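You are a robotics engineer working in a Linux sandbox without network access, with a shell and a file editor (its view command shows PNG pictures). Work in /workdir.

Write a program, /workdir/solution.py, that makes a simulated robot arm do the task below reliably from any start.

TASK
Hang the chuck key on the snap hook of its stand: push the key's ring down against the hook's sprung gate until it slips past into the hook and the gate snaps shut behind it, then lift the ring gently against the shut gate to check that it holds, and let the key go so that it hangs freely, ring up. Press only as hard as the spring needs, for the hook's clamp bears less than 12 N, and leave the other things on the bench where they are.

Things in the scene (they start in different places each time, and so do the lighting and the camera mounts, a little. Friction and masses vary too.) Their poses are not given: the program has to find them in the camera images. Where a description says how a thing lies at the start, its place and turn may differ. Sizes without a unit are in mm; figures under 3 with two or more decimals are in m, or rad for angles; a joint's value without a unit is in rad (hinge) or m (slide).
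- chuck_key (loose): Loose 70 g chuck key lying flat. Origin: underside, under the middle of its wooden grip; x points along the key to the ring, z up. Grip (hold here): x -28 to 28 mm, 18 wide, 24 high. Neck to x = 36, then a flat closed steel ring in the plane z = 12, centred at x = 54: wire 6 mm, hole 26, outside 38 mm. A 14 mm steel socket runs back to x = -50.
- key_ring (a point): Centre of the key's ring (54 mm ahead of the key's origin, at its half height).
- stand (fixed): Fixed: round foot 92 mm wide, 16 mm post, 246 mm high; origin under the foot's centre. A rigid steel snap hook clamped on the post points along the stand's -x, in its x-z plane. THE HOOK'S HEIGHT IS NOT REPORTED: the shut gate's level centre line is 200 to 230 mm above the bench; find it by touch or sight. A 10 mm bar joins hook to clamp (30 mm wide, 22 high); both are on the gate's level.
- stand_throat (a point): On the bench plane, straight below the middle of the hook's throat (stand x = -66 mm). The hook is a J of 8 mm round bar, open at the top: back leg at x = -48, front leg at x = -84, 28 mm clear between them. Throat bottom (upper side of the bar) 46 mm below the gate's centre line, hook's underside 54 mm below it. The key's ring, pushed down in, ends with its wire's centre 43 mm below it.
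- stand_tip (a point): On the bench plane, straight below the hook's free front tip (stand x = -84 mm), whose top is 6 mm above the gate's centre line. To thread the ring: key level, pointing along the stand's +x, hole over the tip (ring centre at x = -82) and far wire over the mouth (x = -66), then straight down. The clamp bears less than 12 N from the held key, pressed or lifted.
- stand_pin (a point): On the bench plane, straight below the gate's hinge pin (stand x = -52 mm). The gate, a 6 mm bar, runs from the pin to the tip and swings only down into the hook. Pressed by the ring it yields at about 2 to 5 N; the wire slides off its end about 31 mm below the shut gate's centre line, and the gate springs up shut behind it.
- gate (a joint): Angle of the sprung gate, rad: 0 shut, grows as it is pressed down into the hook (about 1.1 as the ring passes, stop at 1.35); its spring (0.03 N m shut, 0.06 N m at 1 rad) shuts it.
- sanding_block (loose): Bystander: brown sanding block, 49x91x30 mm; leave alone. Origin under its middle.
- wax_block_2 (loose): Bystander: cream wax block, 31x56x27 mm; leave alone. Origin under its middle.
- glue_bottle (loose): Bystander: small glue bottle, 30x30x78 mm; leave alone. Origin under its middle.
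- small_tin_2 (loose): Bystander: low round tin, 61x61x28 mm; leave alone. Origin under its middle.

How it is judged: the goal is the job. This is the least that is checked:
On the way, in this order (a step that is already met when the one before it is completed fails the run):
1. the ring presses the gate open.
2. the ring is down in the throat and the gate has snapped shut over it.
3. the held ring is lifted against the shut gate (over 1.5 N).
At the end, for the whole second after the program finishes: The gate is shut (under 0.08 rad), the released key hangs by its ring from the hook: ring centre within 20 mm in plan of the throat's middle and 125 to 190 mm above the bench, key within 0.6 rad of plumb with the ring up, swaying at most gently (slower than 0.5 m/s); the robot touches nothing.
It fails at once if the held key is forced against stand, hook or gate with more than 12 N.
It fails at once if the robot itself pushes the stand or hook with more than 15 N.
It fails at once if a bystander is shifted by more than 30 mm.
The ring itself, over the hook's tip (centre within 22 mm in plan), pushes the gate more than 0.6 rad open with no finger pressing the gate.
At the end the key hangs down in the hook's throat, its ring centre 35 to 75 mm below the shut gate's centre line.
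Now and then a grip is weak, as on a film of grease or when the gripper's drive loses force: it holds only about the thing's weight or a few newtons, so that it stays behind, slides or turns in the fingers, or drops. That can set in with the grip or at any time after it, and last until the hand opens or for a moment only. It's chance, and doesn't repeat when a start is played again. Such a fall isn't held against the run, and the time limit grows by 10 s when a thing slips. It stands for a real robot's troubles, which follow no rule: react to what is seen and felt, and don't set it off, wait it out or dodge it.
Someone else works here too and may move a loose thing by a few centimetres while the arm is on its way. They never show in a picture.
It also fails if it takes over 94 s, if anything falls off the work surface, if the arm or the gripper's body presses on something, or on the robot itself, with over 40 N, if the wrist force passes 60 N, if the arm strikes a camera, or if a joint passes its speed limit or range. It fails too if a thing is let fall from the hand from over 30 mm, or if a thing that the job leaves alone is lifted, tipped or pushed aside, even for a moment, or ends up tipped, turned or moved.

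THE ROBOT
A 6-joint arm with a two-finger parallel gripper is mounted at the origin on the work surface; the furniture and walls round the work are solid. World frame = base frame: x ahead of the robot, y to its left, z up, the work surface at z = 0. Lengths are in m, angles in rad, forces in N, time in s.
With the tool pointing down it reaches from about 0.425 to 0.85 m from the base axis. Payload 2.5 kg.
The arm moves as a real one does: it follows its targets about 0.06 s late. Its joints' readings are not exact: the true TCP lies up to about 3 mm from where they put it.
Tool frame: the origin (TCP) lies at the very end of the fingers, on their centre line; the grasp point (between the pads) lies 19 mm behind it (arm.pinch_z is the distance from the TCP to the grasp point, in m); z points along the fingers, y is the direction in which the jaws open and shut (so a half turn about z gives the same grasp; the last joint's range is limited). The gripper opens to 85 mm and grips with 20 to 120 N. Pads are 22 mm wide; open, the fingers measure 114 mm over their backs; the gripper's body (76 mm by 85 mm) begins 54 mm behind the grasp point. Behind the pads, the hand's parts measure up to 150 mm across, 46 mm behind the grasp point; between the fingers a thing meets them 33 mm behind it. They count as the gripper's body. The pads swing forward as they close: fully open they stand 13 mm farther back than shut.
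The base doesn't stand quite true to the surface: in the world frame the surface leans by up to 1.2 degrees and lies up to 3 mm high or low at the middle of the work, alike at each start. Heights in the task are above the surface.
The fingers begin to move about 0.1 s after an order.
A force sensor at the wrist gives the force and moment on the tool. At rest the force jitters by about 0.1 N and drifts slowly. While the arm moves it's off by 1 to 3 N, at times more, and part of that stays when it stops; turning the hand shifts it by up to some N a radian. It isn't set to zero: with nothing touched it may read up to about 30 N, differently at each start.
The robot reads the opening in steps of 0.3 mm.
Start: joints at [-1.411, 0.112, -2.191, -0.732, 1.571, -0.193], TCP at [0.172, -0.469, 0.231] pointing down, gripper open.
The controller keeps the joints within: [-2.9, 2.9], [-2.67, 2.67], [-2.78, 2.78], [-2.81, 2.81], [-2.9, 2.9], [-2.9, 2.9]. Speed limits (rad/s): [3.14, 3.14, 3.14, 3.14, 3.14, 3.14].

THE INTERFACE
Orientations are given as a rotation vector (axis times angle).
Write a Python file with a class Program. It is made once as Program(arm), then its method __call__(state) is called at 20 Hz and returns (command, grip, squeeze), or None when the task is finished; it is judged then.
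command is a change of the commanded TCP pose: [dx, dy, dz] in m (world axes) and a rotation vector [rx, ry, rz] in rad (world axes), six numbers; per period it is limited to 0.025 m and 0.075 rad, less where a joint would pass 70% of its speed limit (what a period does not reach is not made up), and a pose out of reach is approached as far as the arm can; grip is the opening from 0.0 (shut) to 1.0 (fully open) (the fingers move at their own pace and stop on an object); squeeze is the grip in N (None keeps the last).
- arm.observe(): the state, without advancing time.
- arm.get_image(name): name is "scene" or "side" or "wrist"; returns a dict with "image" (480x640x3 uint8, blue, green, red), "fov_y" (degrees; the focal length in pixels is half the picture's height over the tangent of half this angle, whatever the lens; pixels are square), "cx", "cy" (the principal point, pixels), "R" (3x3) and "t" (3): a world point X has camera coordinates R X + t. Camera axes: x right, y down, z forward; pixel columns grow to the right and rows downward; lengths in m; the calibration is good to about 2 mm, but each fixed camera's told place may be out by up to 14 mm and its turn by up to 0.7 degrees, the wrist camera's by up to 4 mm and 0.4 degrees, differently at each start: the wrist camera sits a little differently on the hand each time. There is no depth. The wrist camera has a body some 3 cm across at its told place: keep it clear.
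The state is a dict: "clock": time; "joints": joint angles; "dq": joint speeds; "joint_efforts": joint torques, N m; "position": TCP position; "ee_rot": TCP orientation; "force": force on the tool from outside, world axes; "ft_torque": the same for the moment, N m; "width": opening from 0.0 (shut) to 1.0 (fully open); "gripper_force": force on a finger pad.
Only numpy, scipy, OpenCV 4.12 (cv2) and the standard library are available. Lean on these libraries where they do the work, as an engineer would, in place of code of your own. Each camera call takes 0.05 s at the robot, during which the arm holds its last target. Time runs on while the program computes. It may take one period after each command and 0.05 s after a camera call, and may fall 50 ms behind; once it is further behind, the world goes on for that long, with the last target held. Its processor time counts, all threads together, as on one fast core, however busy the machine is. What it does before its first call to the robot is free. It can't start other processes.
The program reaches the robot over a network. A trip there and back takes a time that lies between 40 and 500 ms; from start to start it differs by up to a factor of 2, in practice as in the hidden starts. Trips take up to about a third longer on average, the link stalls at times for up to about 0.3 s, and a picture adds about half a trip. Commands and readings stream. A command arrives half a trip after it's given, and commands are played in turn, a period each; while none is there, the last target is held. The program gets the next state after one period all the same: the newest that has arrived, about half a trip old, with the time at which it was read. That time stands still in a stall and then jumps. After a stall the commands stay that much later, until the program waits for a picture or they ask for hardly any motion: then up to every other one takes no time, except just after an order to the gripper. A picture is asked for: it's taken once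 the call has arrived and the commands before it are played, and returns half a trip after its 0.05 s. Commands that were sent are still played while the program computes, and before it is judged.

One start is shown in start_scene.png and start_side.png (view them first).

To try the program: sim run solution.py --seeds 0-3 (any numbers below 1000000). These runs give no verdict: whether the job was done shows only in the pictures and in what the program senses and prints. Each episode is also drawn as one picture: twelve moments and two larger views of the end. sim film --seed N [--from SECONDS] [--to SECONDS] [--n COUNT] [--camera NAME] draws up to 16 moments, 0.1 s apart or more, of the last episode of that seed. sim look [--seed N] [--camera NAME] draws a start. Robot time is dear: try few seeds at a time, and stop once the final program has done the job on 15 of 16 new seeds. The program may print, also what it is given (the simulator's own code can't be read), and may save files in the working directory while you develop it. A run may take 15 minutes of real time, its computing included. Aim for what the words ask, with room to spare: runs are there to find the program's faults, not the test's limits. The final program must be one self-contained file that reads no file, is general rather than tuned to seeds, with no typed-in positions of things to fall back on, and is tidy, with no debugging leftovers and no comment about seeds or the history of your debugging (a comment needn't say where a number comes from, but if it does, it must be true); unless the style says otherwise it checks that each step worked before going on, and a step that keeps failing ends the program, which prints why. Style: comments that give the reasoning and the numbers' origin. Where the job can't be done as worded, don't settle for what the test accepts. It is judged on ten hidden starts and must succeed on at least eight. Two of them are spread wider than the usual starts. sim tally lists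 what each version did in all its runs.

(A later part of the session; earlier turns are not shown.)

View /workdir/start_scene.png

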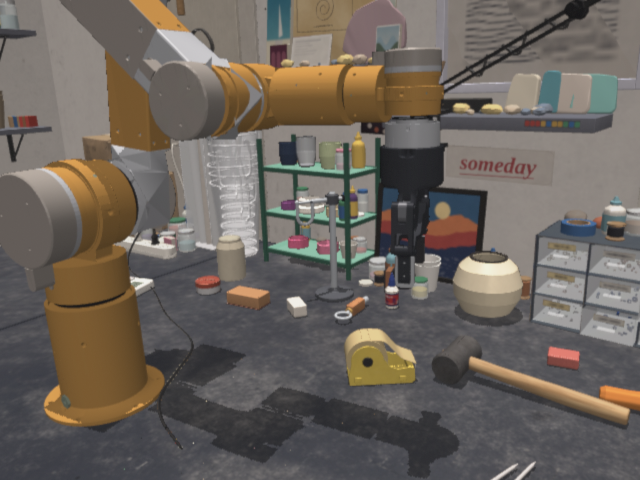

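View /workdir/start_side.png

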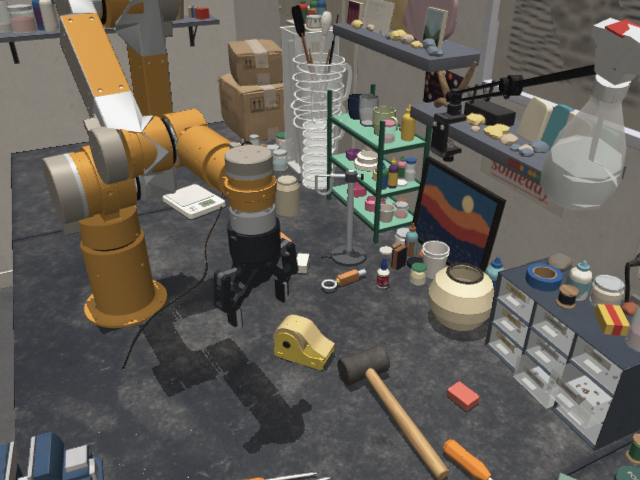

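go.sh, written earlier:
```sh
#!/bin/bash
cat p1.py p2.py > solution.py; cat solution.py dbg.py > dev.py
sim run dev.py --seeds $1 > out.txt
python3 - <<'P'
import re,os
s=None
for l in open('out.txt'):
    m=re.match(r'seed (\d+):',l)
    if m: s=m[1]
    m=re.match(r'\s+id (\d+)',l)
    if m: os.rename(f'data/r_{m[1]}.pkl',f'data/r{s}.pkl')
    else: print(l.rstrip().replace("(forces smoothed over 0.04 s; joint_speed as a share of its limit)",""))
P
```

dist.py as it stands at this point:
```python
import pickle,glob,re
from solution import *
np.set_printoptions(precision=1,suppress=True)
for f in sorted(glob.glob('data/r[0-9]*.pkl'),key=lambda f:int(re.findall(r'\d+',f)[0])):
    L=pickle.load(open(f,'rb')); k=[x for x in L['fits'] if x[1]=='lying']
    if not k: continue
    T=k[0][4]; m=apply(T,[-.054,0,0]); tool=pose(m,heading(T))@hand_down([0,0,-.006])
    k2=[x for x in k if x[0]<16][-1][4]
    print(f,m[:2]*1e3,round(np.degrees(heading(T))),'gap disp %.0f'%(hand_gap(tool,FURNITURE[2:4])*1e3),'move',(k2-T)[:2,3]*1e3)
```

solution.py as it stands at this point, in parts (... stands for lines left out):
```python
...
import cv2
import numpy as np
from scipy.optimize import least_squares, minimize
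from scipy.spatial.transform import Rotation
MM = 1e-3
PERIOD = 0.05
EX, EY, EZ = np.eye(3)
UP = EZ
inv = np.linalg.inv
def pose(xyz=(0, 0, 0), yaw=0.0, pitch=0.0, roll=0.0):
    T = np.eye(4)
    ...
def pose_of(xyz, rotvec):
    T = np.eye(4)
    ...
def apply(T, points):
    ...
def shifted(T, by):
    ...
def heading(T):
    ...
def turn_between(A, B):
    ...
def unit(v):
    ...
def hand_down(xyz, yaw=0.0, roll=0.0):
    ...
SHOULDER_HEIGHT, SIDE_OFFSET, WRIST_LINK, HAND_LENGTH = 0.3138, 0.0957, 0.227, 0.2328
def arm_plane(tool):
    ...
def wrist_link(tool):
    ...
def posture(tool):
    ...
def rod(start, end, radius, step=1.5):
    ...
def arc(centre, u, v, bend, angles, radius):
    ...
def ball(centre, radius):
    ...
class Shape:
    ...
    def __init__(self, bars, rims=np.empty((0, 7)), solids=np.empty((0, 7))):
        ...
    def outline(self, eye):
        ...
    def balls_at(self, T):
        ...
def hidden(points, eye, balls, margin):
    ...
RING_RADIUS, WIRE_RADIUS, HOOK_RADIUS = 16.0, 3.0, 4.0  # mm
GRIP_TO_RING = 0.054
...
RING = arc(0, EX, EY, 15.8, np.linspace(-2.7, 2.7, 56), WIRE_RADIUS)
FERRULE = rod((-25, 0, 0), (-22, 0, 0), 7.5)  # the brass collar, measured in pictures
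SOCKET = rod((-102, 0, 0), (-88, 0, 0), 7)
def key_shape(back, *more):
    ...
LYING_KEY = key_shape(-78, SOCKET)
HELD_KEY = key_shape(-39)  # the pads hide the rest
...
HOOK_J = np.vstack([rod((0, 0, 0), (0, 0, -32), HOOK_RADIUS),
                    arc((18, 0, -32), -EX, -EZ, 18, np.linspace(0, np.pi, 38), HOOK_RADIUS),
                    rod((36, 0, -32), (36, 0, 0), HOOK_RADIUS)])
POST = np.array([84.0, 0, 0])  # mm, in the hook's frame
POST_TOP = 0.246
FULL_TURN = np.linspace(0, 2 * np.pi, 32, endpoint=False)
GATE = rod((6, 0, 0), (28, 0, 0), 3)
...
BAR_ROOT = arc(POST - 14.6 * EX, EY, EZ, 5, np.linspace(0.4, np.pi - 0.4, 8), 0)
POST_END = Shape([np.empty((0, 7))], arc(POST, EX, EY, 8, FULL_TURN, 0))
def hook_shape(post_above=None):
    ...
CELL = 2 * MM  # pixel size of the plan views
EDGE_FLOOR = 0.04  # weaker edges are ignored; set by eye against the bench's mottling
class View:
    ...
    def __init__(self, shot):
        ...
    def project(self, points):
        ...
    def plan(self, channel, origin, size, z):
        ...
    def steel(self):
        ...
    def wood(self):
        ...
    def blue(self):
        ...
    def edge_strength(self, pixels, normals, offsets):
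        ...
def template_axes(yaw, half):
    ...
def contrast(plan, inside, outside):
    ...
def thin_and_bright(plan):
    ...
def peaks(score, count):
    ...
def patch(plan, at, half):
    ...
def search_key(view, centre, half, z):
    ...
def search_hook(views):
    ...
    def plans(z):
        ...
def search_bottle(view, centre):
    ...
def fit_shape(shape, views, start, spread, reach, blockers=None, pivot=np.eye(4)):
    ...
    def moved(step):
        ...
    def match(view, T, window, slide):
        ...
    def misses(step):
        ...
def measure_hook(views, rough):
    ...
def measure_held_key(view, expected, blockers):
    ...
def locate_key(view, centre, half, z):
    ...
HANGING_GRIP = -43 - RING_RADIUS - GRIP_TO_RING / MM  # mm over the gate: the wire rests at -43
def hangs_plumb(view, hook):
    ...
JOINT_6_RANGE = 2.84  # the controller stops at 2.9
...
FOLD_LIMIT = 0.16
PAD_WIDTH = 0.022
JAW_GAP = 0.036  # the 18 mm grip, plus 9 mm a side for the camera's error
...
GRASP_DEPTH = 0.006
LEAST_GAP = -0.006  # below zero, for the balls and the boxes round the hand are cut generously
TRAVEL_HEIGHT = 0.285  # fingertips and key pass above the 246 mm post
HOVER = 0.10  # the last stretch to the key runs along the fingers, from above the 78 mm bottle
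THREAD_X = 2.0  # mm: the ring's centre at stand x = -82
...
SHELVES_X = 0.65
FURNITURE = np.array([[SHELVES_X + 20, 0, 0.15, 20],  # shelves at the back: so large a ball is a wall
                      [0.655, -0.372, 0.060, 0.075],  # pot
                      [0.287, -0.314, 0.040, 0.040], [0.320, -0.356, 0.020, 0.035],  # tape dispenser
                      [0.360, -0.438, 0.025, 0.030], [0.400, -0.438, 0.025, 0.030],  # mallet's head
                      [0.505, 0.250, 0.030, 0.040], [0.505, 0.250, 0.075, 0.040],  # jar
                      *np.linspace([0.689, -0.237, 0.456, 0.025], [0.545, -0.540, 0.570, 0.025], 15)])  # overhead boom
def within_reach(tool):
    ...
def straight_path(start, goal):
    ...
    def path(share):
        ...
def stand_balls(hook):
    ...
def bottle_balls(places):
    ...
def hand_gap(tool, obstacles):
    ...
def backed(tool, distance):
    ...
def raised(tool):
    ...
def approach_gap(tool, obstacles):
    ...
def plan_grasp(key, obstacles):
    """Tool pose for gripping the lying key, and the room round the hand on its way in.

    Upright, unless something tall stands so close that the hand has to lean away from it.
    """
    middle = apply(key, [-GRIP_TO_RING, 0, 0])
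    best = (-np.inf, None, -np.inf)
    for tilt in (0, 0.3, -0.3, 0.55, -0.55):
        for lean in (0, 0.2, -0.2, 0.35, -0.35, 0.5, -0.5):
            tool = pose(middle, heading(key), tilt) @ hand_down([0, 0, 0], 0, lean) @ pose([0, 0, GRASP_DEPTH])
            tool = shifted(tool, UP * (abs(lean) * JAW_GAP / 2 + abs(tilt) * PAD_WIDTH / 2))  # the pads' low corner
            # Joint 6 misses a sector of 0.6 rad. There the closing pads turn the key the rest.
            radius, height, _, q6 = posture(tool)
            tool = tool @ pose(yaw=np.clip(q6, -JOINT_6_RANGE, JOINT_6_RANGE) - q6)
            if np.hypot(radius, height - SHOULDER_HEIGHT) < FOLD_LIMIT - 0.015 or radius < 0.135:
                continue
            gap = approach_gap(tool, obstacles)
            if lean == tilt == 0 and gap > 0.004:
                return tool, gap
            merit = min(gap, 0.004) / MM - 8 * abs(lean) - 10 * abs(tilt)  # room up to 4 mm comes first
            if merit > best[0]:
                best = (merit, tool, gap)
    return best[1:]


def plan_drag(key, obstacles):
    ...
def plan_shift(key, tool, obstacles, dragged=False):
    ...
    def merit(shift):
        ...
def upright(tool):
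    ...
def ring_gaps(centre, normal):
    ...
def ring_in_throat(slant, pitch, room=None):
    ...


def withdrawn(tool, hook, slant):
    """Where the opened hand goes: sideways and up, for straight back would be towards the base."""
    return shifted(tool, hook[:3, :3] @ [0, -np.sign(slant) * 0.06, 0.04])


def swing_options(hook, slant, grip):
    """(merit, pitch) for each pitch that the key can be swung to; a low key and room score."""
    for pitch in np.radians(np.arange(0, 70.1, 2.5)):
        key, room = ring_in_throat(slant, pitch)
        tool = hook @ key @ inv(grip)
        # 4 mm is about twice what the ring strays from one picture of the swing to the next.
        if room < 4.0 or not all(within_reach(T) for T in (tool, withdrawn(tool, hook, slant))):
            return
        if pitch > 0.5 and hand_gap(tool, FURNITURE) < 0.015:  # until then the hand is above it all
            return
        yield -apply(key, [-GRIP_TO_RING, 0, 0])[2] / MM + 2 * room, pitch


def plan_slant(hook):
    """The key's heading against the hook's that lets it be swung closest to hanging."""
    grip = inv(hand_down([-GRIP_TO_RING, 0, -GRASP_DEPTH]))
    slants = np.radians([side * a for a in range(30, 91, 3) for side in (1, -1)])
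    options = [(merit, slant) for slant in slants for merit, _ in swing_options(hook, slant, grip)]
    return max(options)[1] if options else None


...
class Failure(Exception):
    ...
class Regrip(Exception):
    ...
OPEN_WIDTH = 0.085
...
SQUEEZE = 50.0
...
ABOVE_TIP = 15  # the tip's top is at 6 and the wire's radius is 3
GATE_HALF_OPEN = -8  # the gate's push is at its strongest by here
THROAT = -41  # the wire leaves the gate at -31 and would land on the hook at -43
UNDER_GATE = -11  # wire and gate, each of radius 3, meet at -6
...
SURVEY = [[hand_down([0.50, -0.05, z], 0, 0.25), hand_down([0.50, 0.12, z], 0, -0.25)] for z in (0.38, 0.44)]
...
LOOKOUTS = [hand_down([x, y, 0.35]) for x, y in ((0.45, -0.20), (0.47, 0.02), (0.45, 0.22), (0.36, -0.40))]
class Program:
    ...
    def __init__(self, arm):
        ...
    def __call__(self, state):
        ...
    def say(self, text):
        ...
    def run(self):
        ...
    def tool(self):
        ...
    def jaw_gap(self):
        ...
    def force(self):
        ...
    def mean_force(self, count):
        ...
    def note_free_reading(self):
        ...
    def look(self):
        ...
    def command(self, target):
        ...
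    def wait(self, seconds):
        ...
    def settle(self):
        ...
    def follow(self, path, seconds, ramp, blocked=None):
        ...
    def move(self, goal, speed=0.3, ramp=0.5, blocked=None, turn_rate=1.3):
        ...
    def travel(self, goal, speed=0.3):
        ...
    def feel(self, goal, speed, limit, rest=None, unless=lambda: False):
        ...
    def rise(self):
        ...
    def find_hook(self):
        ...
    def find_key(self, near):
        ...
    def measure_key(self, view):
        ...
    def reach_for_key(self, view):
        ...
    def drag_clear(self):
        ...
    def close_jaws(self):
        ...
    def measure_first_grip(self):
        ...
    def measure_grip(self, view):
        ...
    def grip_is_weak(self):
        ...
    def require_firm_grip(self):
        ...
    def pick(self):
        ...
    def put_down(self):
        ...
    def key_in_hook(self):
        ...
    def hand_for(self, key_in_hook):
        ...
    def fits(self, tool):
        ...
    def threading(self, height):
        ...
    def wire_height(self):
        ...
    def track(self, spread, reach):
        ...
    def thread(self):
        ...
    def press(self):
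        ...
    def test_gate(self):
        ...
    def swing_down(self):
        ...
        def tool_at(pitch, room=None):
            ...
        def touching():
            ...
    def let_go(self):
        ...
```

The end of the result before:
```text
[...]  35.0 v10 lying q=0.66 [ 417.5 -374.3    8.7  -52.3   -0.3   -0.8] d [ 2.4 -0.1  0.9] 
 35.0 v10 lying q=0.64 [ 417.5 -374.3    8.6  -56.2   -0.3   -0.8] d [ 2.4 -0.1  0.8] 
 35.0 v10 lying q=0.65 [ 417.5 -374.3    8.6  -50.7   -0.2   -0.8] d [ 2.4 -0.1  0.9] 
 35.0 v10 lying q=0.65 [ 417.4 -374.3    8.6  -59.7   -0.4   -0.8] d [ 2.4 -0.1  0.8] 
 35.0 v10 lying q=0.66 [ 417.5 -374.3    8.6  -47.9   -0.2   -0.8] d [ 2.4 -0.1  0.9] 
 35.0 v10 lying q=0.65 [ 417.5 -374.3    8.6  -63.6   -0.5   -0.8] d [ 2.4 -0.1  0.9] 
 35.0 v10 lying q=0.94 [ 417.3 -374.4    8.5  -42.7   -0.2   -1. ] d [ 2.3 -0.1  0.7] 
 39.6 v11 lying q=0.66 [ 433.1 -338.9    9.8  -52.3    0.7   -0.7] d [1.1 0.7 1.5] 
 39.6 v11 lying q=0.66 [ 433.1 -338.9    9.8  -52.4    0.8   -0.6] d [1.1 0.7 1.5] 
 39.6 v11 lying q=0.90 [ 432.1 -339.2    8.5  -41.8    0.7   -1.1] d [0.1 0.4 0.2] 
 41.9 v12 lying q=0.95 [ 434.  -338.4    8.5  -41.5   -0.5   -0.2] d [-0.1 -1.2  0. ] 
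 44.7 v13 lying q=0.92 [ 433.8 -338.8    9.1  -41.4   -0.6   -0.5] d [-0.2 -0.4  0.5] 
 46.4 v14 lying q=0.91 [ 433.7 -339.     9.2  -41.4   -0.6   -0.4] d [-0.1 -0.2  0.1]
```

```bash
cd /workdir && python3 -m pyflakes solution.py; awk 'length>125{print FILENAME": "FNR": "length}' solution.py; grep -n -i -E "seed|debug" solution.py; sed -n '/^JOINT_6_RANGE/,/^def within_reach/p;/def reach_for_key/,/def close_jaws/p' solution.py; sim run solution.py --seeds 200-207 2>&1 | sed 's/(forces smoothed.*limit)//'
```

```text
JOINT_6_RANGE = 2.84  # the controller stops at 2.9
# With the first wrist joint 0.129 m from the shoulder the elbow is at its limit, and the two
# housings (radii about 0.05 and 0.075 m in pictures) nearly touch.
FOLD_LIMIT = 0.16
PAD_WIDTH = 0.022
JAW_GAP = 0.036  # the 18 mm grip, plus 9 mm a side for the camera's error
# The fingertips end this far below the key's middle, so 12 - 6 = 6 mm above the bench: more
# than the 4 mm by which the camera's mount may be out.
GRASP_DEPTH = 0.006
LEAST_GAP = -0.006  # below zero, for the balls and the boxes round the hand are cut generously
TRAVEL_HEIGHT = 0.285  # fingertips and key pass above the 246 mm post
HOVER = 0.10  # the last stretch to the key runs along the fingers, from above the 78 mm bottle
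THREAD_X = 2.0  # mm: the ring's centre at stand x = -82
# The bench's fixed furnishings, as balls (x, y, z, radius) to keep clear of; measured in pictures.
SHELVES_X = 0.65
FURNITURE = np.array([[SHELVES_X + 20, 0, 0.15, 20],  # shelves at the back: so large a ball is a wall
                      [0.655, -0.372, 0.060, 0.075],  # pot
                      [0.287, -0.314, 0.040, 0.040], [0.320, -0.356, 0.020, 0.035],  # tape dispenser
                      [0.360, -0.438, 0.025, 0.030], [0.400, -0.438, 0.025, 0.030],  # mallet's head
                      [0.505, 0.250, 0.030, 0.040], [0.505, 0.250, 0.075, 0.040],  # jar
                      *np.linspace([0.689, -0.237, 0.456, 0.025], [0.545, -0.540, 0.570, 0.025], 15)])  # overhead boom


def within_reach(tool):
    def reach_for_key(self, view):
        """Bring the open fingers round the key's grip. False if the key has to be found anew.

        Somebody may move things, so each stage looks again and starts over if the key has moved.
        """
        stages = [(HOVER, 0.02), (0.035, 0.007), (0.0, 0.007)]  # height over the grasp, move allowed
        stage, bottles = 0, []
        for _ in range(10):
            if stage < 2:  # lower down the camera may no longer see the bottle
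                seen = search_bottle(view, self.key[:3, 3])
                bottles = seen if len(seen) else bottles
            self.obstacles = obstacles = np.vstack([stand_balls(self.hook), bottle_balls(bottles), FURNITURE])
            tool, gap = plan_grasp(self.key, obstacles)
            if gap < LEAST_GAP:
                yield from self.drag_clear()
                return False
            height, allowed = stages[stage]
            if stage == 0:
                path = straight_path(self.target, backed(tool, height))[0]
                if min(hand_gap(path(share), obstacles) for share in np.linspace(0, 1, 12)) < min(gap, 0.02):
                    yield from self.rise()
                    yield from self.move(raised(backed(tool, height)))
                yield from self.travel(backed(tool, height))
                yield from self.note_free_reading()
            elif (yield from self.feel(backed(tool, height), 0.1 if stage == 1 and gap > 0.015 else 0.035, 7.0)):
                self.say("the fingers met something on the way down")
                if self.target[2, 3] > tool[2, 3] + 0.005:  # any lower, it is the bench: deep enough
                    allowed = -1
                yield from self.travel(backed(self.target, 0.002))
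            view = self.look()
            moved = self.measure_key(view)
            if moved is None:
                return False
            if moved > allowed:
                self.say(f"the key is {moved / MM:.0f} mm from where it was seen; reaching again")
                if stage:
                    yield from self.move(backed(self.target, HOVER - height))
                stage = 0
            elif stage < 2:
                stage += 1
            else:
                return True
        return False

    def drag_clear(self):
        """Draw the key by its ring away from something that leaves no room for a finger beside it."""
        self.say("there is no room for the fingers beside the key; dragging it clear")
        tool, gap = plan_drag(self.key, self.obstacles)
        if gap < LEAST_GAP:
            raise Failure("the key lies where the hand cannot get at it")
        from_ring = shifted(tool, -self.key[:3, 3])
        yield from self.rise()
        self.opening = 0.0
        yield from self.move(raised(backed(tool, HOVER)))
        yield from self.travel(backed(tool, HOVER))
        moved = self.measure_key(self.look())
        if moved is not None and moved < 0.015:
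            tool = shifted(from_ring, self.key[:3, 3])
            yield from self.travel(backed(tool, 0.02), 0.1)
            yield from self.feel(tool, 0.02, 3.0)
            pull = plan_shift(self.key, tool, self.obstacles, dragged=True)
            yield from self.feel(shifted(self.target, pull + UP * MM), 0.06, 7.0)
        yield from self.rise()
        self.opening = JAW_GAP / OPEN_WIDTH

    def close_jaws(self):
seed 200: ran (46.24 s, 0.65 s of it while the program computed)
  peaks : {'wrist_N': 7.24, 'joint_speed': 0.38}
  printed:
    [  8.2 s] hook's tip at [0.464 0.137 0.211], heading 0.02; threading at a slant of -0.84
    [ 30.2 s] lifted the ring with 4.6 N
    [ 39.8 s] letting go 0.61 rad from plumb, the grip 16 mm above where it will hang
    [ 44.9 s] done: the gate held and the key hangs
seed 201: ran (45.66 s, 0.62 s of it while the program computed)
  peaks : {'wrist_N': 7.74, 'joint_speed': 0.37}
  printed:
    [  8.7 s] hook's tip at [0.46  0.004 0.2  ], heading 0.23; threading at a slant of 0.84
    [ 30.3 s] lifted the ring with 5.3 N
    [ 40.1 s] letting go 0.51 rad from plumb, the grip 12 mm above where it will hang
    [ 44.3 s] done: the gate held and the key hangs
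seed 202: ran (47.23 s, 0.9 s of it while the program computed)
  peaks : {'wrist_N': 6.51, 'joint_speed': 0.44}
  printed:
    [  8.5 s] hook's tip at [0.443 0.001 0.213], heading 0.44; threading at a slant of 0.73
    [ 31.9 s] lifted the ring with 4.7 N
    [ 41.9 s] letting go 0.50 rad from plumb, the grip 11 mm above where it will hang
    [ 45.9 s] done: the gate held and the key hangs
seed 203: ran (46.5 s, 0.76 s of it while the program computed)
  peaks : {'wrist_N': 7.27, 'joint_speed': 0.52}; upsets: ['chuck_key was moved 23 mm at 10.8 s']
  printed:
    [  8.2 s] hook's tip at [0.525 0.015 0.212], heading -0.19; threading at a slant of -0.73
    [ 11.8 s] the key is 23 mm from where it was seen; reaching again
    [ 31.2 s] lifted the ring with 4.7 N
    [ 39.4 s] letting go 0.75 rad from plumb, the grip 21 mm above where it will hang
    [ 45.2 s] done: the gate held and the key hangs
seed 204: ran (63.42 s, 1.38 s of it while the program computed)
  peaks : {'wrist_N': 7.69, 'joint_speed': 0.5}
  printed:
    [  8.1 s] hook's tip at [0.422 0.014 0.199], heading -0.24; threading at a slant of -0.94
    [ 16.4 s] the key needs a new grip: it lies too awkwardly for a good grip and is being moved
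    [ 24.6 s] the key needs a new grip: the gripper has lost its force
    [ 47.3 s] lifted the ring with 4.8 N
    [ 53.0 s] letting go 1.27 rad from plumb, the grip 53 mm above where it will hang
    [ 62.1 s] stopped: the key is not seen to hang plumb from the hook
seed 205: ran (47.79 s, 0.72 s of it while the program computed)
  peaks : {'wrist_N': 7.09, 'joint_speed': 0.45}; upsets: ['chuck_key was moved 21 mm at 10.9 s']
  printed:
    [  8.1 s] hook's tip at [ 0.538 -0.     0.212], heading -0.23; threading at a slant of -0.73
    [ 12.1 s] the key is 25 mm from where it was seen; reaching again
    [ 31.7 s] lifted the ring with 4.7 N
    [ 41.0 s] letting go 0.70 rad from plumb, the grip 19 mm above where it will hang
    [ 46.5 s] done: the gate held and the key hangs
seed 206: ran (46.4 s, 0.8 s of it while the program computed)
  peaks : {'wrist_N': 6.8, 'joint_speed': 0.4}; upsets: ['chuck_key was moved 22 mm at 10.9 s']
  printed:
    [  8.1 s] hook's tip at [0.532 0.016 0.221], heading -0.11; threading at a slant of 0.84
    [ 11.9 s] the key is 23 mm from where it was seen; reaching again
    [ 30.5 s] lifted the ring with 4.5 N
    [ 40.2 s] letting go 0.56 rad from plumb, the grip 14 mm above where it will hang
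    [ 45.1 s] done: the gate held and the key hangs
seed 207: ran (47.1 s, 0.61 s of it while the program computed)
  peaks : {'wrist_N': 6.55, 'joint_speed': 0.44}; upsets: ['chuck_key was moved 16 mm at 10.6 s']
  printed:
    [  8.2 s] hook's tip at [ 0.463 -0.043  0.222], heading 0.33; threading at a slant of 0.63
    [ 31.9 s] lifted the ring with 4.2 N
    [ 41.7 s] letting go 0.51 rad from plumb, the grip 11 mm above where it will hang
    [ 45.8 s] done: the gate held and the key hangs
seed 200 drawn, picture: /workdir/pics/film_93_200.png
seed 201 drawn, picture: /workdir/pics/film_93_201.png
seed 202 drawn, picture: /workdir/pics/film_93_202.png
seed 203 drawn, picture: /workdir/pics/film_93_203.png
seed 204 drawn, picture: /workdir/pics/film_93_204.png
seed 205 drawn, picture: /workdir/pics/film_93_205.png
seed 206 drawn, picture: /workdir/pics/film_93_206.png
seed 207 drawn, picture: /workdir/pics/film_93_207.png
8 run
```

View /workdir/pics/film_93_204.png

```bash
cd /workdir && ./go.sh 204 && python3 an.py 204 fits 12 | tail -32
```

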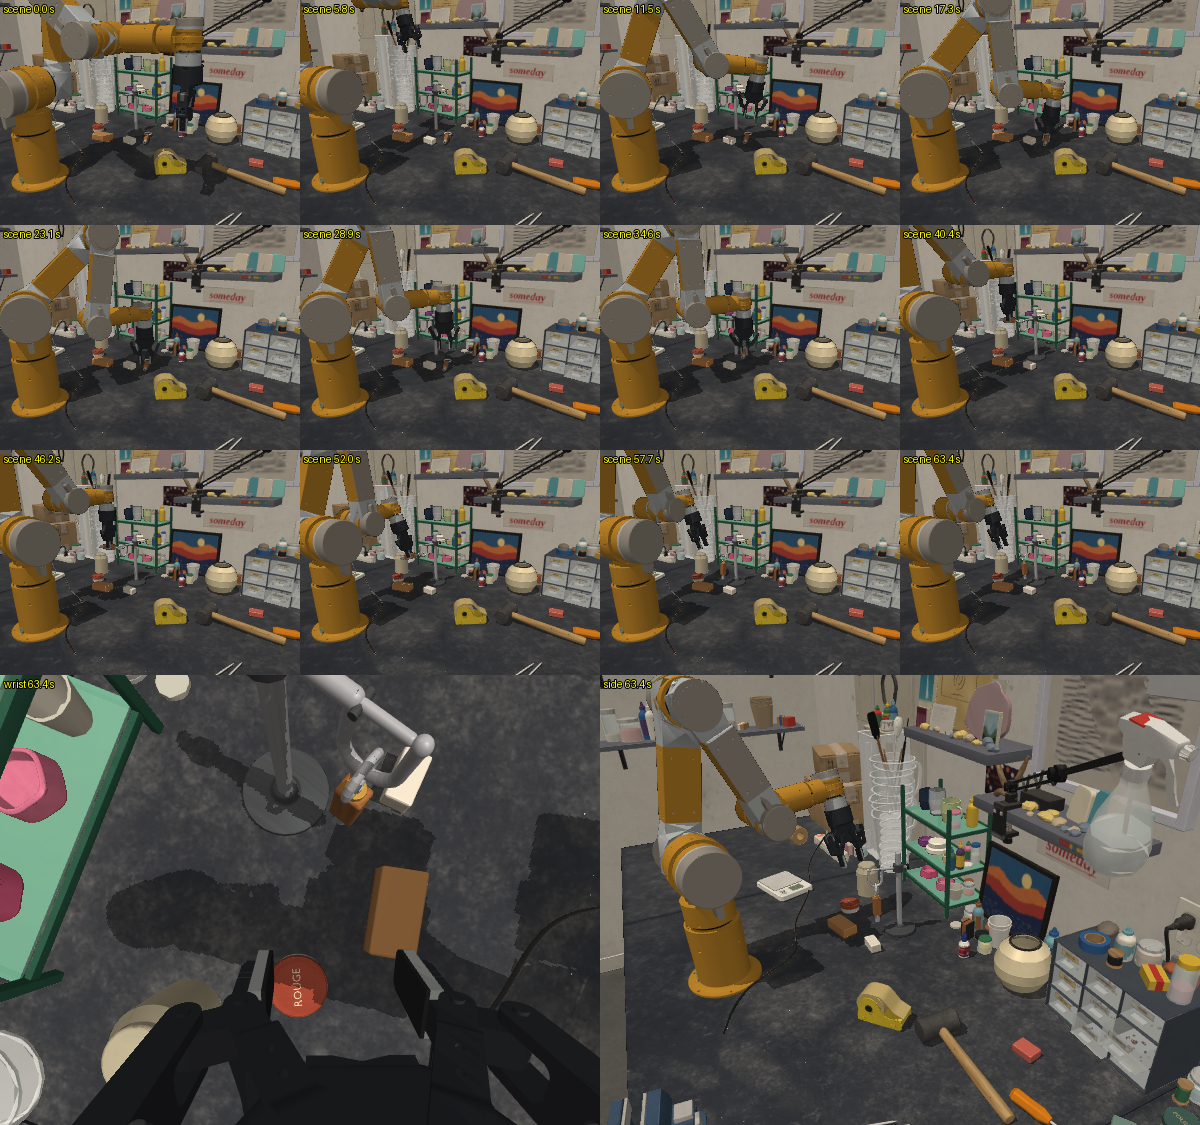

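```text
seed 204: ran (55.36 s, 1.52 s of it while the program computed)
  peaks : {'wrist_N': 7.83, 'joint_speed': 0.5}
  printed:
    [  8.1 s] hook's tip at [0.422 0.014 0.199], heading -0.24; threading at a slant of -0.94
    [ 16.5 s] the key needs a new grip: it lies too awkwardly for a good grip and is being moved
    [ 39.1 s] lifted the ring with 5.0 N
    [ 44.9 s] letting go 1.24 rad from plumb, the grip 51 mm above where it will hang
    [ 54.0 s] stopped: the key is not seen to hang plumb from the hook
seed 204 drawn, picture: /workdir/pics/film_94_204.png
1 run
  8.1 v3 hook  q=0.81 [421.6  14.2 198.5 -13.8   0.4   0. ] d [-0.9 -0.1 -0.5] 
  8.1 v3 end   q=0.66 [422.1  13.9 239.4 -13.8   0.4   0. ] d [ 0.2 -0.2 -6.6] 
  8.1 v3 hook  q=0.81 [421.7  14.1 198.7 -13.8   0.7   0.1] d [ 0.1 -0.1  0.2] 
  9.8 v4 lying q=1.00 [503.2 -76.1   9.9  29.5  -0.1   0. ] d [ 1.2  0.4 -2.1] 
 11.9 v5 lying q=0.92 [501.8 -77.7   9.   29.6  -0.4   0.8] d [ 0.5  0.4 -0.9] 
 13.5 v6 lying q=0.98 [501.9 -78.1   9.2  29.6  -0.3   1.1] d [ 0.1 -0.4  0.2] 
 15.3 v7 lying q=0.95 [502.  -78.2   9.3  29.7  -0.2  -0.1] d [ 0.1 -0.2  0.2] 
 19.4 v8 lying q=0.96 [482.9 -93.3   9.1  29.   -0.4   0.6] d [ 0.3  1.2 -0.4] 
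 20.9 v9 lying q=0.97 [482.8 -93.5   8.6  29.2  -0.2  -0.1] d [-0.1 -0.2 -0.5] 
 22.4 v10 lying q=0.93 [483.1 -93.9   9.   29.1  -0.1   0. ] d [ 0.3 -0.4  0.4] 
 24.2 v11 lying q=0.90 [483.3 -94.2   9.   29.1   0.1   0.1] d [ 0.2 -0.3 -0. ] 
 24.9 v12 held  q=0.93 [ 54.   -2.6  -6.2  -0.1  -0.1 180. ] d [-1.3  2.2 -0.2] [  85.8  -88.4 -188.3   43.1   -0.4   -0.6]
 26.0 v13 held  q=0.93 [ 53.9  -2.6  -6.1  -0.1  -0.2 180. ] d [-0.   0.  -0.1] [  85.3  -88.3 -163.4   43.1   -0.3   -0.5]
 30.1 v14 held  q=0.91 [ 54.   -2.7  -6.1  -0.1  -0.2 180. ] d [ 0.1 -0.  -0. ] [  1.8  -0.1  39.4 -54.    0.1  -0. ]
 30.1 v14 hook  q=0.51 [423.1  12.2 198.5 -13.8   0.7   0.1] d [ 1.4 -1.9 -0.1] 
 31.2 v15 held  q=0.86 [ 53.8  -2.6  -6.1  -0.1  -0.3 180. ] d [-0.1  0.1 -0. ] [  2.3   0.4  15.5 -54.    0.    0.1]
 31.2 v15 hook  q=0.57 [422.9  11.9 198.6 -13.8   0.7   0.1] d [-0.1 -0.3  0.1] 
 33.0 v16 held  q=0.90 [ 53.9  -2.4  -6.3  -0.   -0.1 180. ] d [-0.2 -0.1  0.2] [  1.4  -0.5  -8.4 -54.1  -0.1  -0.1]
 35.1 v17 held  q=0.83 [ 53.9  -2.5  -6.1  -0.   -0.4 180. ] d [ 0.1  0.  -0.2] [  2.   -0.3 -41.4 -54.    0.3  -0. ]
 40.5 v18 held  q=0.86 [ 53.9  -2.5  -6.1  -0.   -0.4 180. ] d [ 0.  -0.   0.1] [  0.5  -0.3 -32.1 -54.   -0.1  -0. ]
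 40.5 v18 hook  q=0.63 [423.1  11.3 197.2 -13.8   0.7   0.1] d [ 0.2 -0.6 -1.4] 
 42.0 v19 held  q=0.93 [ 53.9  -2.6  -6.1  -0.   -0.4 180. ] d [ 0.  0. -0.] [  0.5  -0.4 -33.8 -54.1  -8.7  -0. ]
 42.0 v19 hook  q=0.49 [423.8  10.7 196.3 -13.8   0.7   0.1] d [ 0.7 -0.6 -0.9] 
 43.6 v20 held  q=0.89 [ 53.8  -2.5  -5.3  -0.   -1.2 180. ] d [ 0.  -0.1 -0.8] [  0.9  -0.5 -36.6 -54.  -19.2  -0. ]
 43.6 v20 hook  q=0.60 [423.   10.4 197.7 -13.8   0.7   0.1] d [-0.8 -0.3  1.4]
```

```bash
cd /workdir && cat > t_sw.py <<'E'
import pickle
from solution import *
np.set_printoptions(precision=2,suppress=True,linewidth=200)
L=pickle.load(open('data/r204.pkl','rb'))
h0=[f for f in L['fits'] if f[1]=='hook'][1][4]; h1=L['st'][-1][4]; g1=L['st'][-1][5]
g0=inv(hand_down([-GRIP_TO_RING, 0, -GRASP_DEPTH]))
def why(hook,slant,grip):
    for pitch in np.radians(np.arange(0,70.1,2.5)):
        key,room=ring_in_throat(slant,pitch); tool=hook@key@inv(grip)
        if room<4: return pitch,'room'
        for n,T in (('',tool),('wd',withdrawn(tool,hook,slant))):
            if not within_reach(T):
                r,h,a,b=posture(T); return pitch,n+f' fold {np.hypot(r,h-SHOULDER_HEIGHT):.3f} r {r:.3f} h {h:.3f} q5 {a:.2f} q6 {b:.2f}'
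        if pitch>.5 and hand_gap(tool,FURNITURE)<.015: return pitch,'furn'
    return pitch,'end'
for a in list(range(-90,-29,6))+list(range(30,91,6)):
    s=np.radians(a); p,w=why(h0,s,g0); p1,w1=why(h1,s,g1); print(a,round(np.degrees(p)),w,'|',round(np.degrees(p1)),w1)
for p in np.radians(np.arange(0,71,5)):
    key,room=ring_in_throat(-0.94,p); r,h,a,b=posture(h1@key@inv(g1)); print(round(np.degrees(p)),np.array([room,np.hypot(r,h-SHOULDER_HEIGHT)*1e3,r*1e3,h*1e3,a,b]))
E
python3 t_sw.py
```

```text
-90 45 room | 45 room
-84 45 room | 45 room
-78 45 room | 45 room
-72 48 room | 48 room
-66 50 room | 50 room
-60 55 room | 55 room
-54 60 room | 20  fold 0.159 r 0.158 h 0.333 q5 1.22 q6 1.26
-48 12  fold 0.157 r 0.152 h 0.355 q5 1.38 q6 1.09 | 10  fold 0.157 r 0.151 h 0.358 q5 1.40 q6 1.07
-42 7  fold 0.158 r 0.148 h 0.369 q5 1.47 q6 0.93 | 5  fold 0.159 r 0.148 h 0.373 q5 1.49 q6 0.91
-36 2  fold 0.166 r 0.149 h 0.387 q5 1.54 q6 0.78 | 2  fold 0.160 r 0.145 h 0.381 q5 1.53 q6 0.78
-30 0  fold 0.171 r 0.150 h 0.397 q5 1.57 q6 0.65 | 0  fold 0.165 r 0.146 h 0.391 q5 1.56 q6 0.64
30 0  fold 0.157 r 0.133 h 0.397 q5 1.57 q6 -0.55 | 0  fold 0.152 r 0.131 h 0.391 q5 1.58 q6 -0.57
36 0  fold 0.158 r 0.135 h 0.397 q5 1.57 q6 -0.66 | 0  fold 0.154 r 0.133 h 0.391 q5 1.59 q6 -0.69
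42 0  fold 0.161 r 0.138 h 0.397 q5 1.57 q6 -0.78 | 0  fold 0.157 r 0.136 h 0.392 q5 1.59 q6 -0.80
48 0  fold 0.163 r 0.141 h 0.397 q5 1.57 q6 -0.90 | 0  fold 0.161 r 0.140 h 0.392 q5 1.59 q6 -0.92
54 0  fold 0.167 r 0.145 h 0.397 q5 1.57 q6 -1.01 | 0  fold 0.165 r 0.145 h 0.393 q5 1.59 q6 -1.03
60 0  fold 0.170 r 0.149 h 0.396 q5 1.57 q6 -1.12 | 0  fold 0.169 r 0.150 h 0.393 q5 1.59 q6 -1.14
66 0 wd fold 0.192 r 0.148 h 0.436 q5 1.57 q6 -1.39 | 2  fold 0.167 r 0.150 h 0.388 q5 1.63 q6 -1.28
72 5  fold 0.167 r 0.150 h 0.387 q5 1.66 q6 -1.39 | 7  fold 0.162 r 0.148 h 0.380 q5 1.72 q6 -1.43
78 12  fold 0.162 r 0.149 h 0.379 q5 1.79 q6 -1.57 | 18  fold 0.159 r 0.149 h 0.371 q5 1.90 q6 -1.64
84 45 room | 45 room
90 45 room | 45 room
0 [  8.5  185.18 167.49 392.77   1.56   1.1 ]
5 [  8.52 175.53 163.38 377.98   1.48   1.14]
10 [  8.5  167.88 160.5  363.02   1.39   1.18]
15 [  8.5  162.31 158.69 347.88   1.31   1.22]
20 [  8.37 158.89 157.78 332.53   1.22   1.26]
25 [  7.96 157.64 157.61 316.93   1.13   1.29]
30 [  7.47 158.55 158.03 301.03   1.05   1.32]
35 [  6.92 161.54 158.91 284.76   0.96   1.35]
40 [  6.31 166.52 160.12 268.05   0.87   1.37]
45 [  5.7  173.41 161.55 250.78   0.78   1.4 ]
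50 [  5.07 182.13 163.14 232.81   0.69   1.42]
55 [  4.44 192.71 164.8  213.91   0.6    1.43]
60 [  3.85 205.3  166.51 193.7    0.51   1.44]
65 [  3.29 220.41 168.31 171.49   0.43   1.44]
70 [  2.8  239.24 170.37 145.84   0.34   1.43]
```

```bash
cd /workdir && cp solution.py sol_knife.py && python3 - <<'E'
s=open('p2.py').read()
def rep(a,b):
    global s
    assert s.count(a)==1,(s.count(a),a)
    s=s.replace(a,b)
rep('''FOLD_LIMIT = 0.16
''','''FOLD_LIMIT = 0.15
BASE_LIMIT = 0.14  # the same joint's least distance from the base's axis, for the same housings
''')
rep('''def within_reach(tool):
    """The elbow keeps off its limit, the wrist off the base, the bench and its singularity."""
    radius, height, q5, q6 = posture(tool)
    return (np.hypot(radius, height - SHOULDER_HEIGHT) > FOLD_LIMIT and radius > 0.15 and height > 0.17
            and 0.55 < q5 < np.pi - 0.55 and abs(q6) < JOINT_6_RANGE)
''','''def fold_room(tool):
    """How much farther (m) the arm could fold before the wrist comes too near shoulder or base."""
    radius, height, _, _ = posture(tool)
    return min(np.hypot(radius, height - SHOULDER_HEIGHT) - FOLD_LIMIT, radius - BASE_LIMIT)


def within_reach(tool, margin=0.0):
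    """The arm keeps clear of itself, and the wrist off the bench and its singularity."""
    _, height, q5, q6 = posture(tool)
    return fold_room(tool) > margin and height > 0.17 and 0.55 < q5 < np.pi - 0.55 and abs(q6) < JOINT_6_RANGE
''')
rep('''            radius, height, _, q6 = posture(tool)
            tool = tool @''','''            q6 = posture(tool)[3]
            tool = tool @''')
rep("if np.hypot(radius, height - SHOULDER_HEIGHT) < FOLD_LIMIT - 0.015 or radius < 0.135:","if fold_room(tool) < 0:")
rep("def swing_options(hook, slant, grip):","def swing_options(hook, slant, grip, margin=0.0):")
rep("within_reach(T) for T in (tool, withdrawn","within_reach(T, margin) for T in (tool, withdrawn")
rep("hand_gap(tool, FURNITURE) < 0.015:","hand_gap(tool, FURNITURE) < 0.008 + margin:")
rep('''    options = [(merit, slant) for slant in slants for merit, _ in swing_options(hook, slant, grip)]
    return max(options)[1] if options else None
''','''    # The best slant only just clears the arm's limits. Hook and grip will each turn out up to 5 mm
    # from the plan, which without a margin would end the swing half way.
    for margin in (0.012, 0.006, 0.0):
        options = [(merit, pitch, slant) for slant in slants for merit, pitch in swing_options(hook, slant, grip, margin)]
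        if options and (max(options)[1] > 0.7 or margin == 0):  # from 0.7 rad on, the key falls less than 30 mm
            return max(options)[2]
    return None
''')
open('p2.py','w').write(s)
E
cat p1.py p2.py > solution.py; cat > t_mc.py <<'E'
import sys,importlib,time,pickle,glob
import numpy as np
from multiprocessing import Pool
def one(a):
    name,i=a; S=importlib.import_module(name); r=np.random.default_rng(i)
    tip=[r.uniform(.40,.56),r.uniform(-.08,.17),r.uniform(.196,.23)]; h=S.pose(tip,r.uniform(-.55,.55))
    sl=S.plan_slant(h)
    if sl is None: return (*tip,S.heading(h),0,99,0)
    drops=[]
    for _ in range(4):
        h1=h@S.pose(r.uniform(-4,4,3)*1e-3); g=S.inv(S.pose(pitch=r.uniform(-.02,.02))@S.hand_down([-.054+r.uniform(-.003,.003),r.uniform(-.003,.003),-.006+r.uniform(-.003,.003)]))
        p=max(S.swing_options(h1,sl,g),default=(0,0))[1]
        drops.append(S.apply(S.ring_in_throat(sl,p,1.2)[0],[-.054,0,0])[2]*1e3-S.HANGING_GRIP)
    return (*tip,S.heading(h),sl,max(drops),min(drops))
if __name__=='__main__':
    np.set_printoptions(precision=3,suppress=True,linewidth=200)
    for name in ('sol_knife','solution'):
        with Pool(8) as P: R=np.array(P.map(one,[(name,i) for i in range(240)]))
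        print(name,'worst drop>30:',(R[:,5]>30).mean(),'>25',(R[:,5]>25).mean(),'median',np.median(R[:,5]))
    print(R[R[:,5]>27][np.argsort(R[R[:,5]>27][:,0])])
    import solution as S
    m=[(min(S.fold_room(S.pose_of(r[0]['position'],r[0]['ee_rot'])) for r in pickle.load(open(f,'rb'))['st'][::4]),f) for f in glob.glob('data/r[0-9]*.pkl')]
    print(sorted(m)[:5])
E
nproc; OMP_NUM_THREADS=1 python3 t_mc.py
```

```text
4
sol_knife worst drop>30: 0.11666666666666667 >25 0.15 median 14.15739309958498
solution worst drop>30: 0.0 >25 0.029166666666666667 median 13.782584931198613
[[ 0.402 -0.019  0.22  -0.098 -1.309 29.431 29.431]
 [ 0.405 -0.059  0.223 -0.219 -1.257 28.65  28.65 ]
 [ 0.518  0.169  0.196 -0.351  1.257 28.65  28.65 ]]
[(np.float64(0.004385724779610578), 'data/r18.pkl'), (np.float64(0.008462255151725023), 'data/r204.pkl'), (np.float64(0.012405654210420253), 'data/r4.pkl'), (np.float64(0.012810327561370016), 'data/r13.pkl'), (np.float64(0.013351771827577963), 'data/r38.pkl')]
```

```bash
cd /workdir && python3 -m pyflakes solution.py; awk 'length>125{print FILENAME": "FNR": "length}' solution.py; sim run solution.py --seeds 204,300-307 2>&1 | sed 's/(forces smoothed.*limit)//'
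```

```text
seed 204: ran (55.44 s, 1.26 s of it while the program computed)
  peaks : {'wrist_N': 6.84, 'joint_speed': 0.51}
  printed:
    [  8.1 s] hook's tip at [0.422 0.014 0.199], heading -0.24; threading at a slant of -0.99
    [ 16.4 s] the key needs a new grip: it lies too awkwardly for a good grip and is being moved
    [ 39.2 s] lifted the ring with 4.6 N
    [ 48.8 s] letting go 0.65 rad from plumb, the grip 19 mm above where it will hang
    [ 54.1 s] done: the gate held and the key hangs
seed 300: ran (46.82 s, 0.72 s of it while the program computed)
  peaks : {'wrist_N': 31.84, 'joint_speed': 0.41}; upsets: ['chuck_key was moved 15 mm at 12.1 s']
  printed:
    [  8.2 s] hook's tip at [0.504 0.164 0.211], heading -0.33; threading at a slant of -1.05
    [ 32.9 s] lifted the ring with 4.7 N
    [ 39.4 s] the ring touched the hook during the swing
    [ 40.8 s] the ring touched the hook during the swing
    [ 42.2 s] the ring touched the hook during the swing
    [ 42.9 s] letting go 0.84 rad from plumb, the grip 46 mm above where it will hang
    [ 45.5 s] done: the gate held and the key hangs
seed 301: ran (49.38 s, 1.18 s of it while the program computed)
  peaks : {'wrist_N': 7.1, 'joint_speed': 0.43}; upsets: ['chuck_key was moved 23 mm at 11.5 s']
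  printed:
    [  8.5 s] hook's tip at [ 0.453 -0.095  0.199], heading 0.45; threading at a slant of 0.63
    [ 13.8 s] the key is 21 mm from where it was seen; reaching again
    [ 35.5 s] lifted the ring with 5.1 N
    [ 45.5 s] letting go 0.39 rad from plumb, the grip 7 mm above where it will hang
    [ 48.1 s] done: the gate held and the key hangs
seed 302: ran (46.88 s, 0.99 s of it while the program computed)
  peaks : {'wrist_N': 7.4, 'joint_speed': 0.47}; upsets: ['chuck_key was moved 35 mm at 10.7 s']
  printed:
    [  8.0 s] hook's tip at [0.487 0.007 0.217], heading 0.23; threading at a slant of 0.73
    [ 12.1 s] the key is 32 mm from where it was seen; reaching again
    [ 31.3 s] lifted the ring with 5.2 N
    [ 40.9 s] letting go 0.58 rad from plumb, the grip 14 mm above where it will hang
    [ 45.6 s] done: the gate held and the key hangs
seed 303: ran (46.03 s, 0.79 s of it while the program computed)
  peaks : {'wrist_N': 5.17, 'joint_speed': 0.56}
  printed:
    [  8.1 s] hook's tip at [0.51  0.101 0.21 ], heading 0.29; threading at a slant of 0.68
    [ 30.3 s] lifted the ring with 4.0 N
    [ 39.8 s] letting go 0.58 rad from plumb, the grip 13 mm above where it will hang
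    [ 44.7 s] done: the gate held and the key hangs
seed 304: ran (45.15 s, 0.63 s of it while the program computed)
  peaks : {'wrist_N': 7.19, 'joint_speed': 0.42}
  printed:
    [  8.3 s] hook's tip at [0.49  0.046 0.201], heading -0.31; threading at a slant of -0.79
    [ 29.7 s] lifted the ring with 4.8 N
    [ 39.2 s] letting go 0.57 rad from plumb, the grip 13 mm above where it will hang
    [ 43.8 s] done: the gate held and the key hangs
seed 305: ran (48.08 s, 0.82 s of it while the program computed)
  peaks : {'wrist_N': 5.94, 'joint_speed': 0.47}; upsets: ['chuck_key was moved 32 mm at 10.5 s']
  printed:
    [  8.0 s] hook's tip at [0.493 0.036 0.223], heading -0.12; threading at a slant of -0.89
    [ 12.4 s] the key is 32 mm from where it was seen; reaching again
    [ 32.1 s] lifted the ring with 4.0 N
    [ 41.6 s] letting go 0.59 rad from plumb, the grip 15 mm above where it will hang
    [ 46.8 s] done: the gate held and the key hangs
seed 306: ran (46.77 s, 0.77 s of it while the program computed)
  peaks : {'wrist_N': 6.15, 'joint_speed': 0.4}; upsets: ['chuck_key was moved 31 mm at 10.1 s']
  printed:
    [  8.2 s] hook's tip at [ 0.461 -0.093  0.226], heading -0.06; threading at a slant of 0.89
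    [ 11.4 s] the key is 31 mm from where it was seen; reaching again
    [ 30.6 s] lifted the ring with 4.3 N
    [ 40.2 s] letting go 0.56 rad from plumb, the grip 14 mm above where it will hang
    [ 45.5 s] done: the gate held and the key hangs
seed 307: ran (43.18 s, 0.62 s of it while the program computed)
  peaks : {'wrist_N': 6.68, 'joint_speed': 0.46}
  printed:
    [  8.3 s] hook's tip at [ 0.459 -0.028  0.216], heading 0.45; threading at a slant of 0.52
    [ 28.3 s] lifted the ring with 4.5 N
    [ 37.9 s] letting go 0.53 rad from plumb, the grip 11 mm above where it will hang
    [ 41.9 s] done: the gate held and the key hangs
seed 204 drawn, picture: /workdir/pics/film_103_204.png
seed 300 drawn, picture: /workdir/pics/film_103_300.png
seed 301 drawn, picture: /workdir/pics/film_103_301.png
seed 302 drawn, picture: /workdir/pics/film_103_302.png
seed 303 drawn, picture: /workdir/pics/film_103_303.png
seed 304 drawn, picture: /workdir/pics/film_103_304.png
seed 305 drawn, picture: /workdir/pics/film_103_305.png
seed 306 drawn, picture: /workdir/pics/film_103_306.png
seed 307 drawn, picture: /workdir/pics/film_103_307.png
9 run
```

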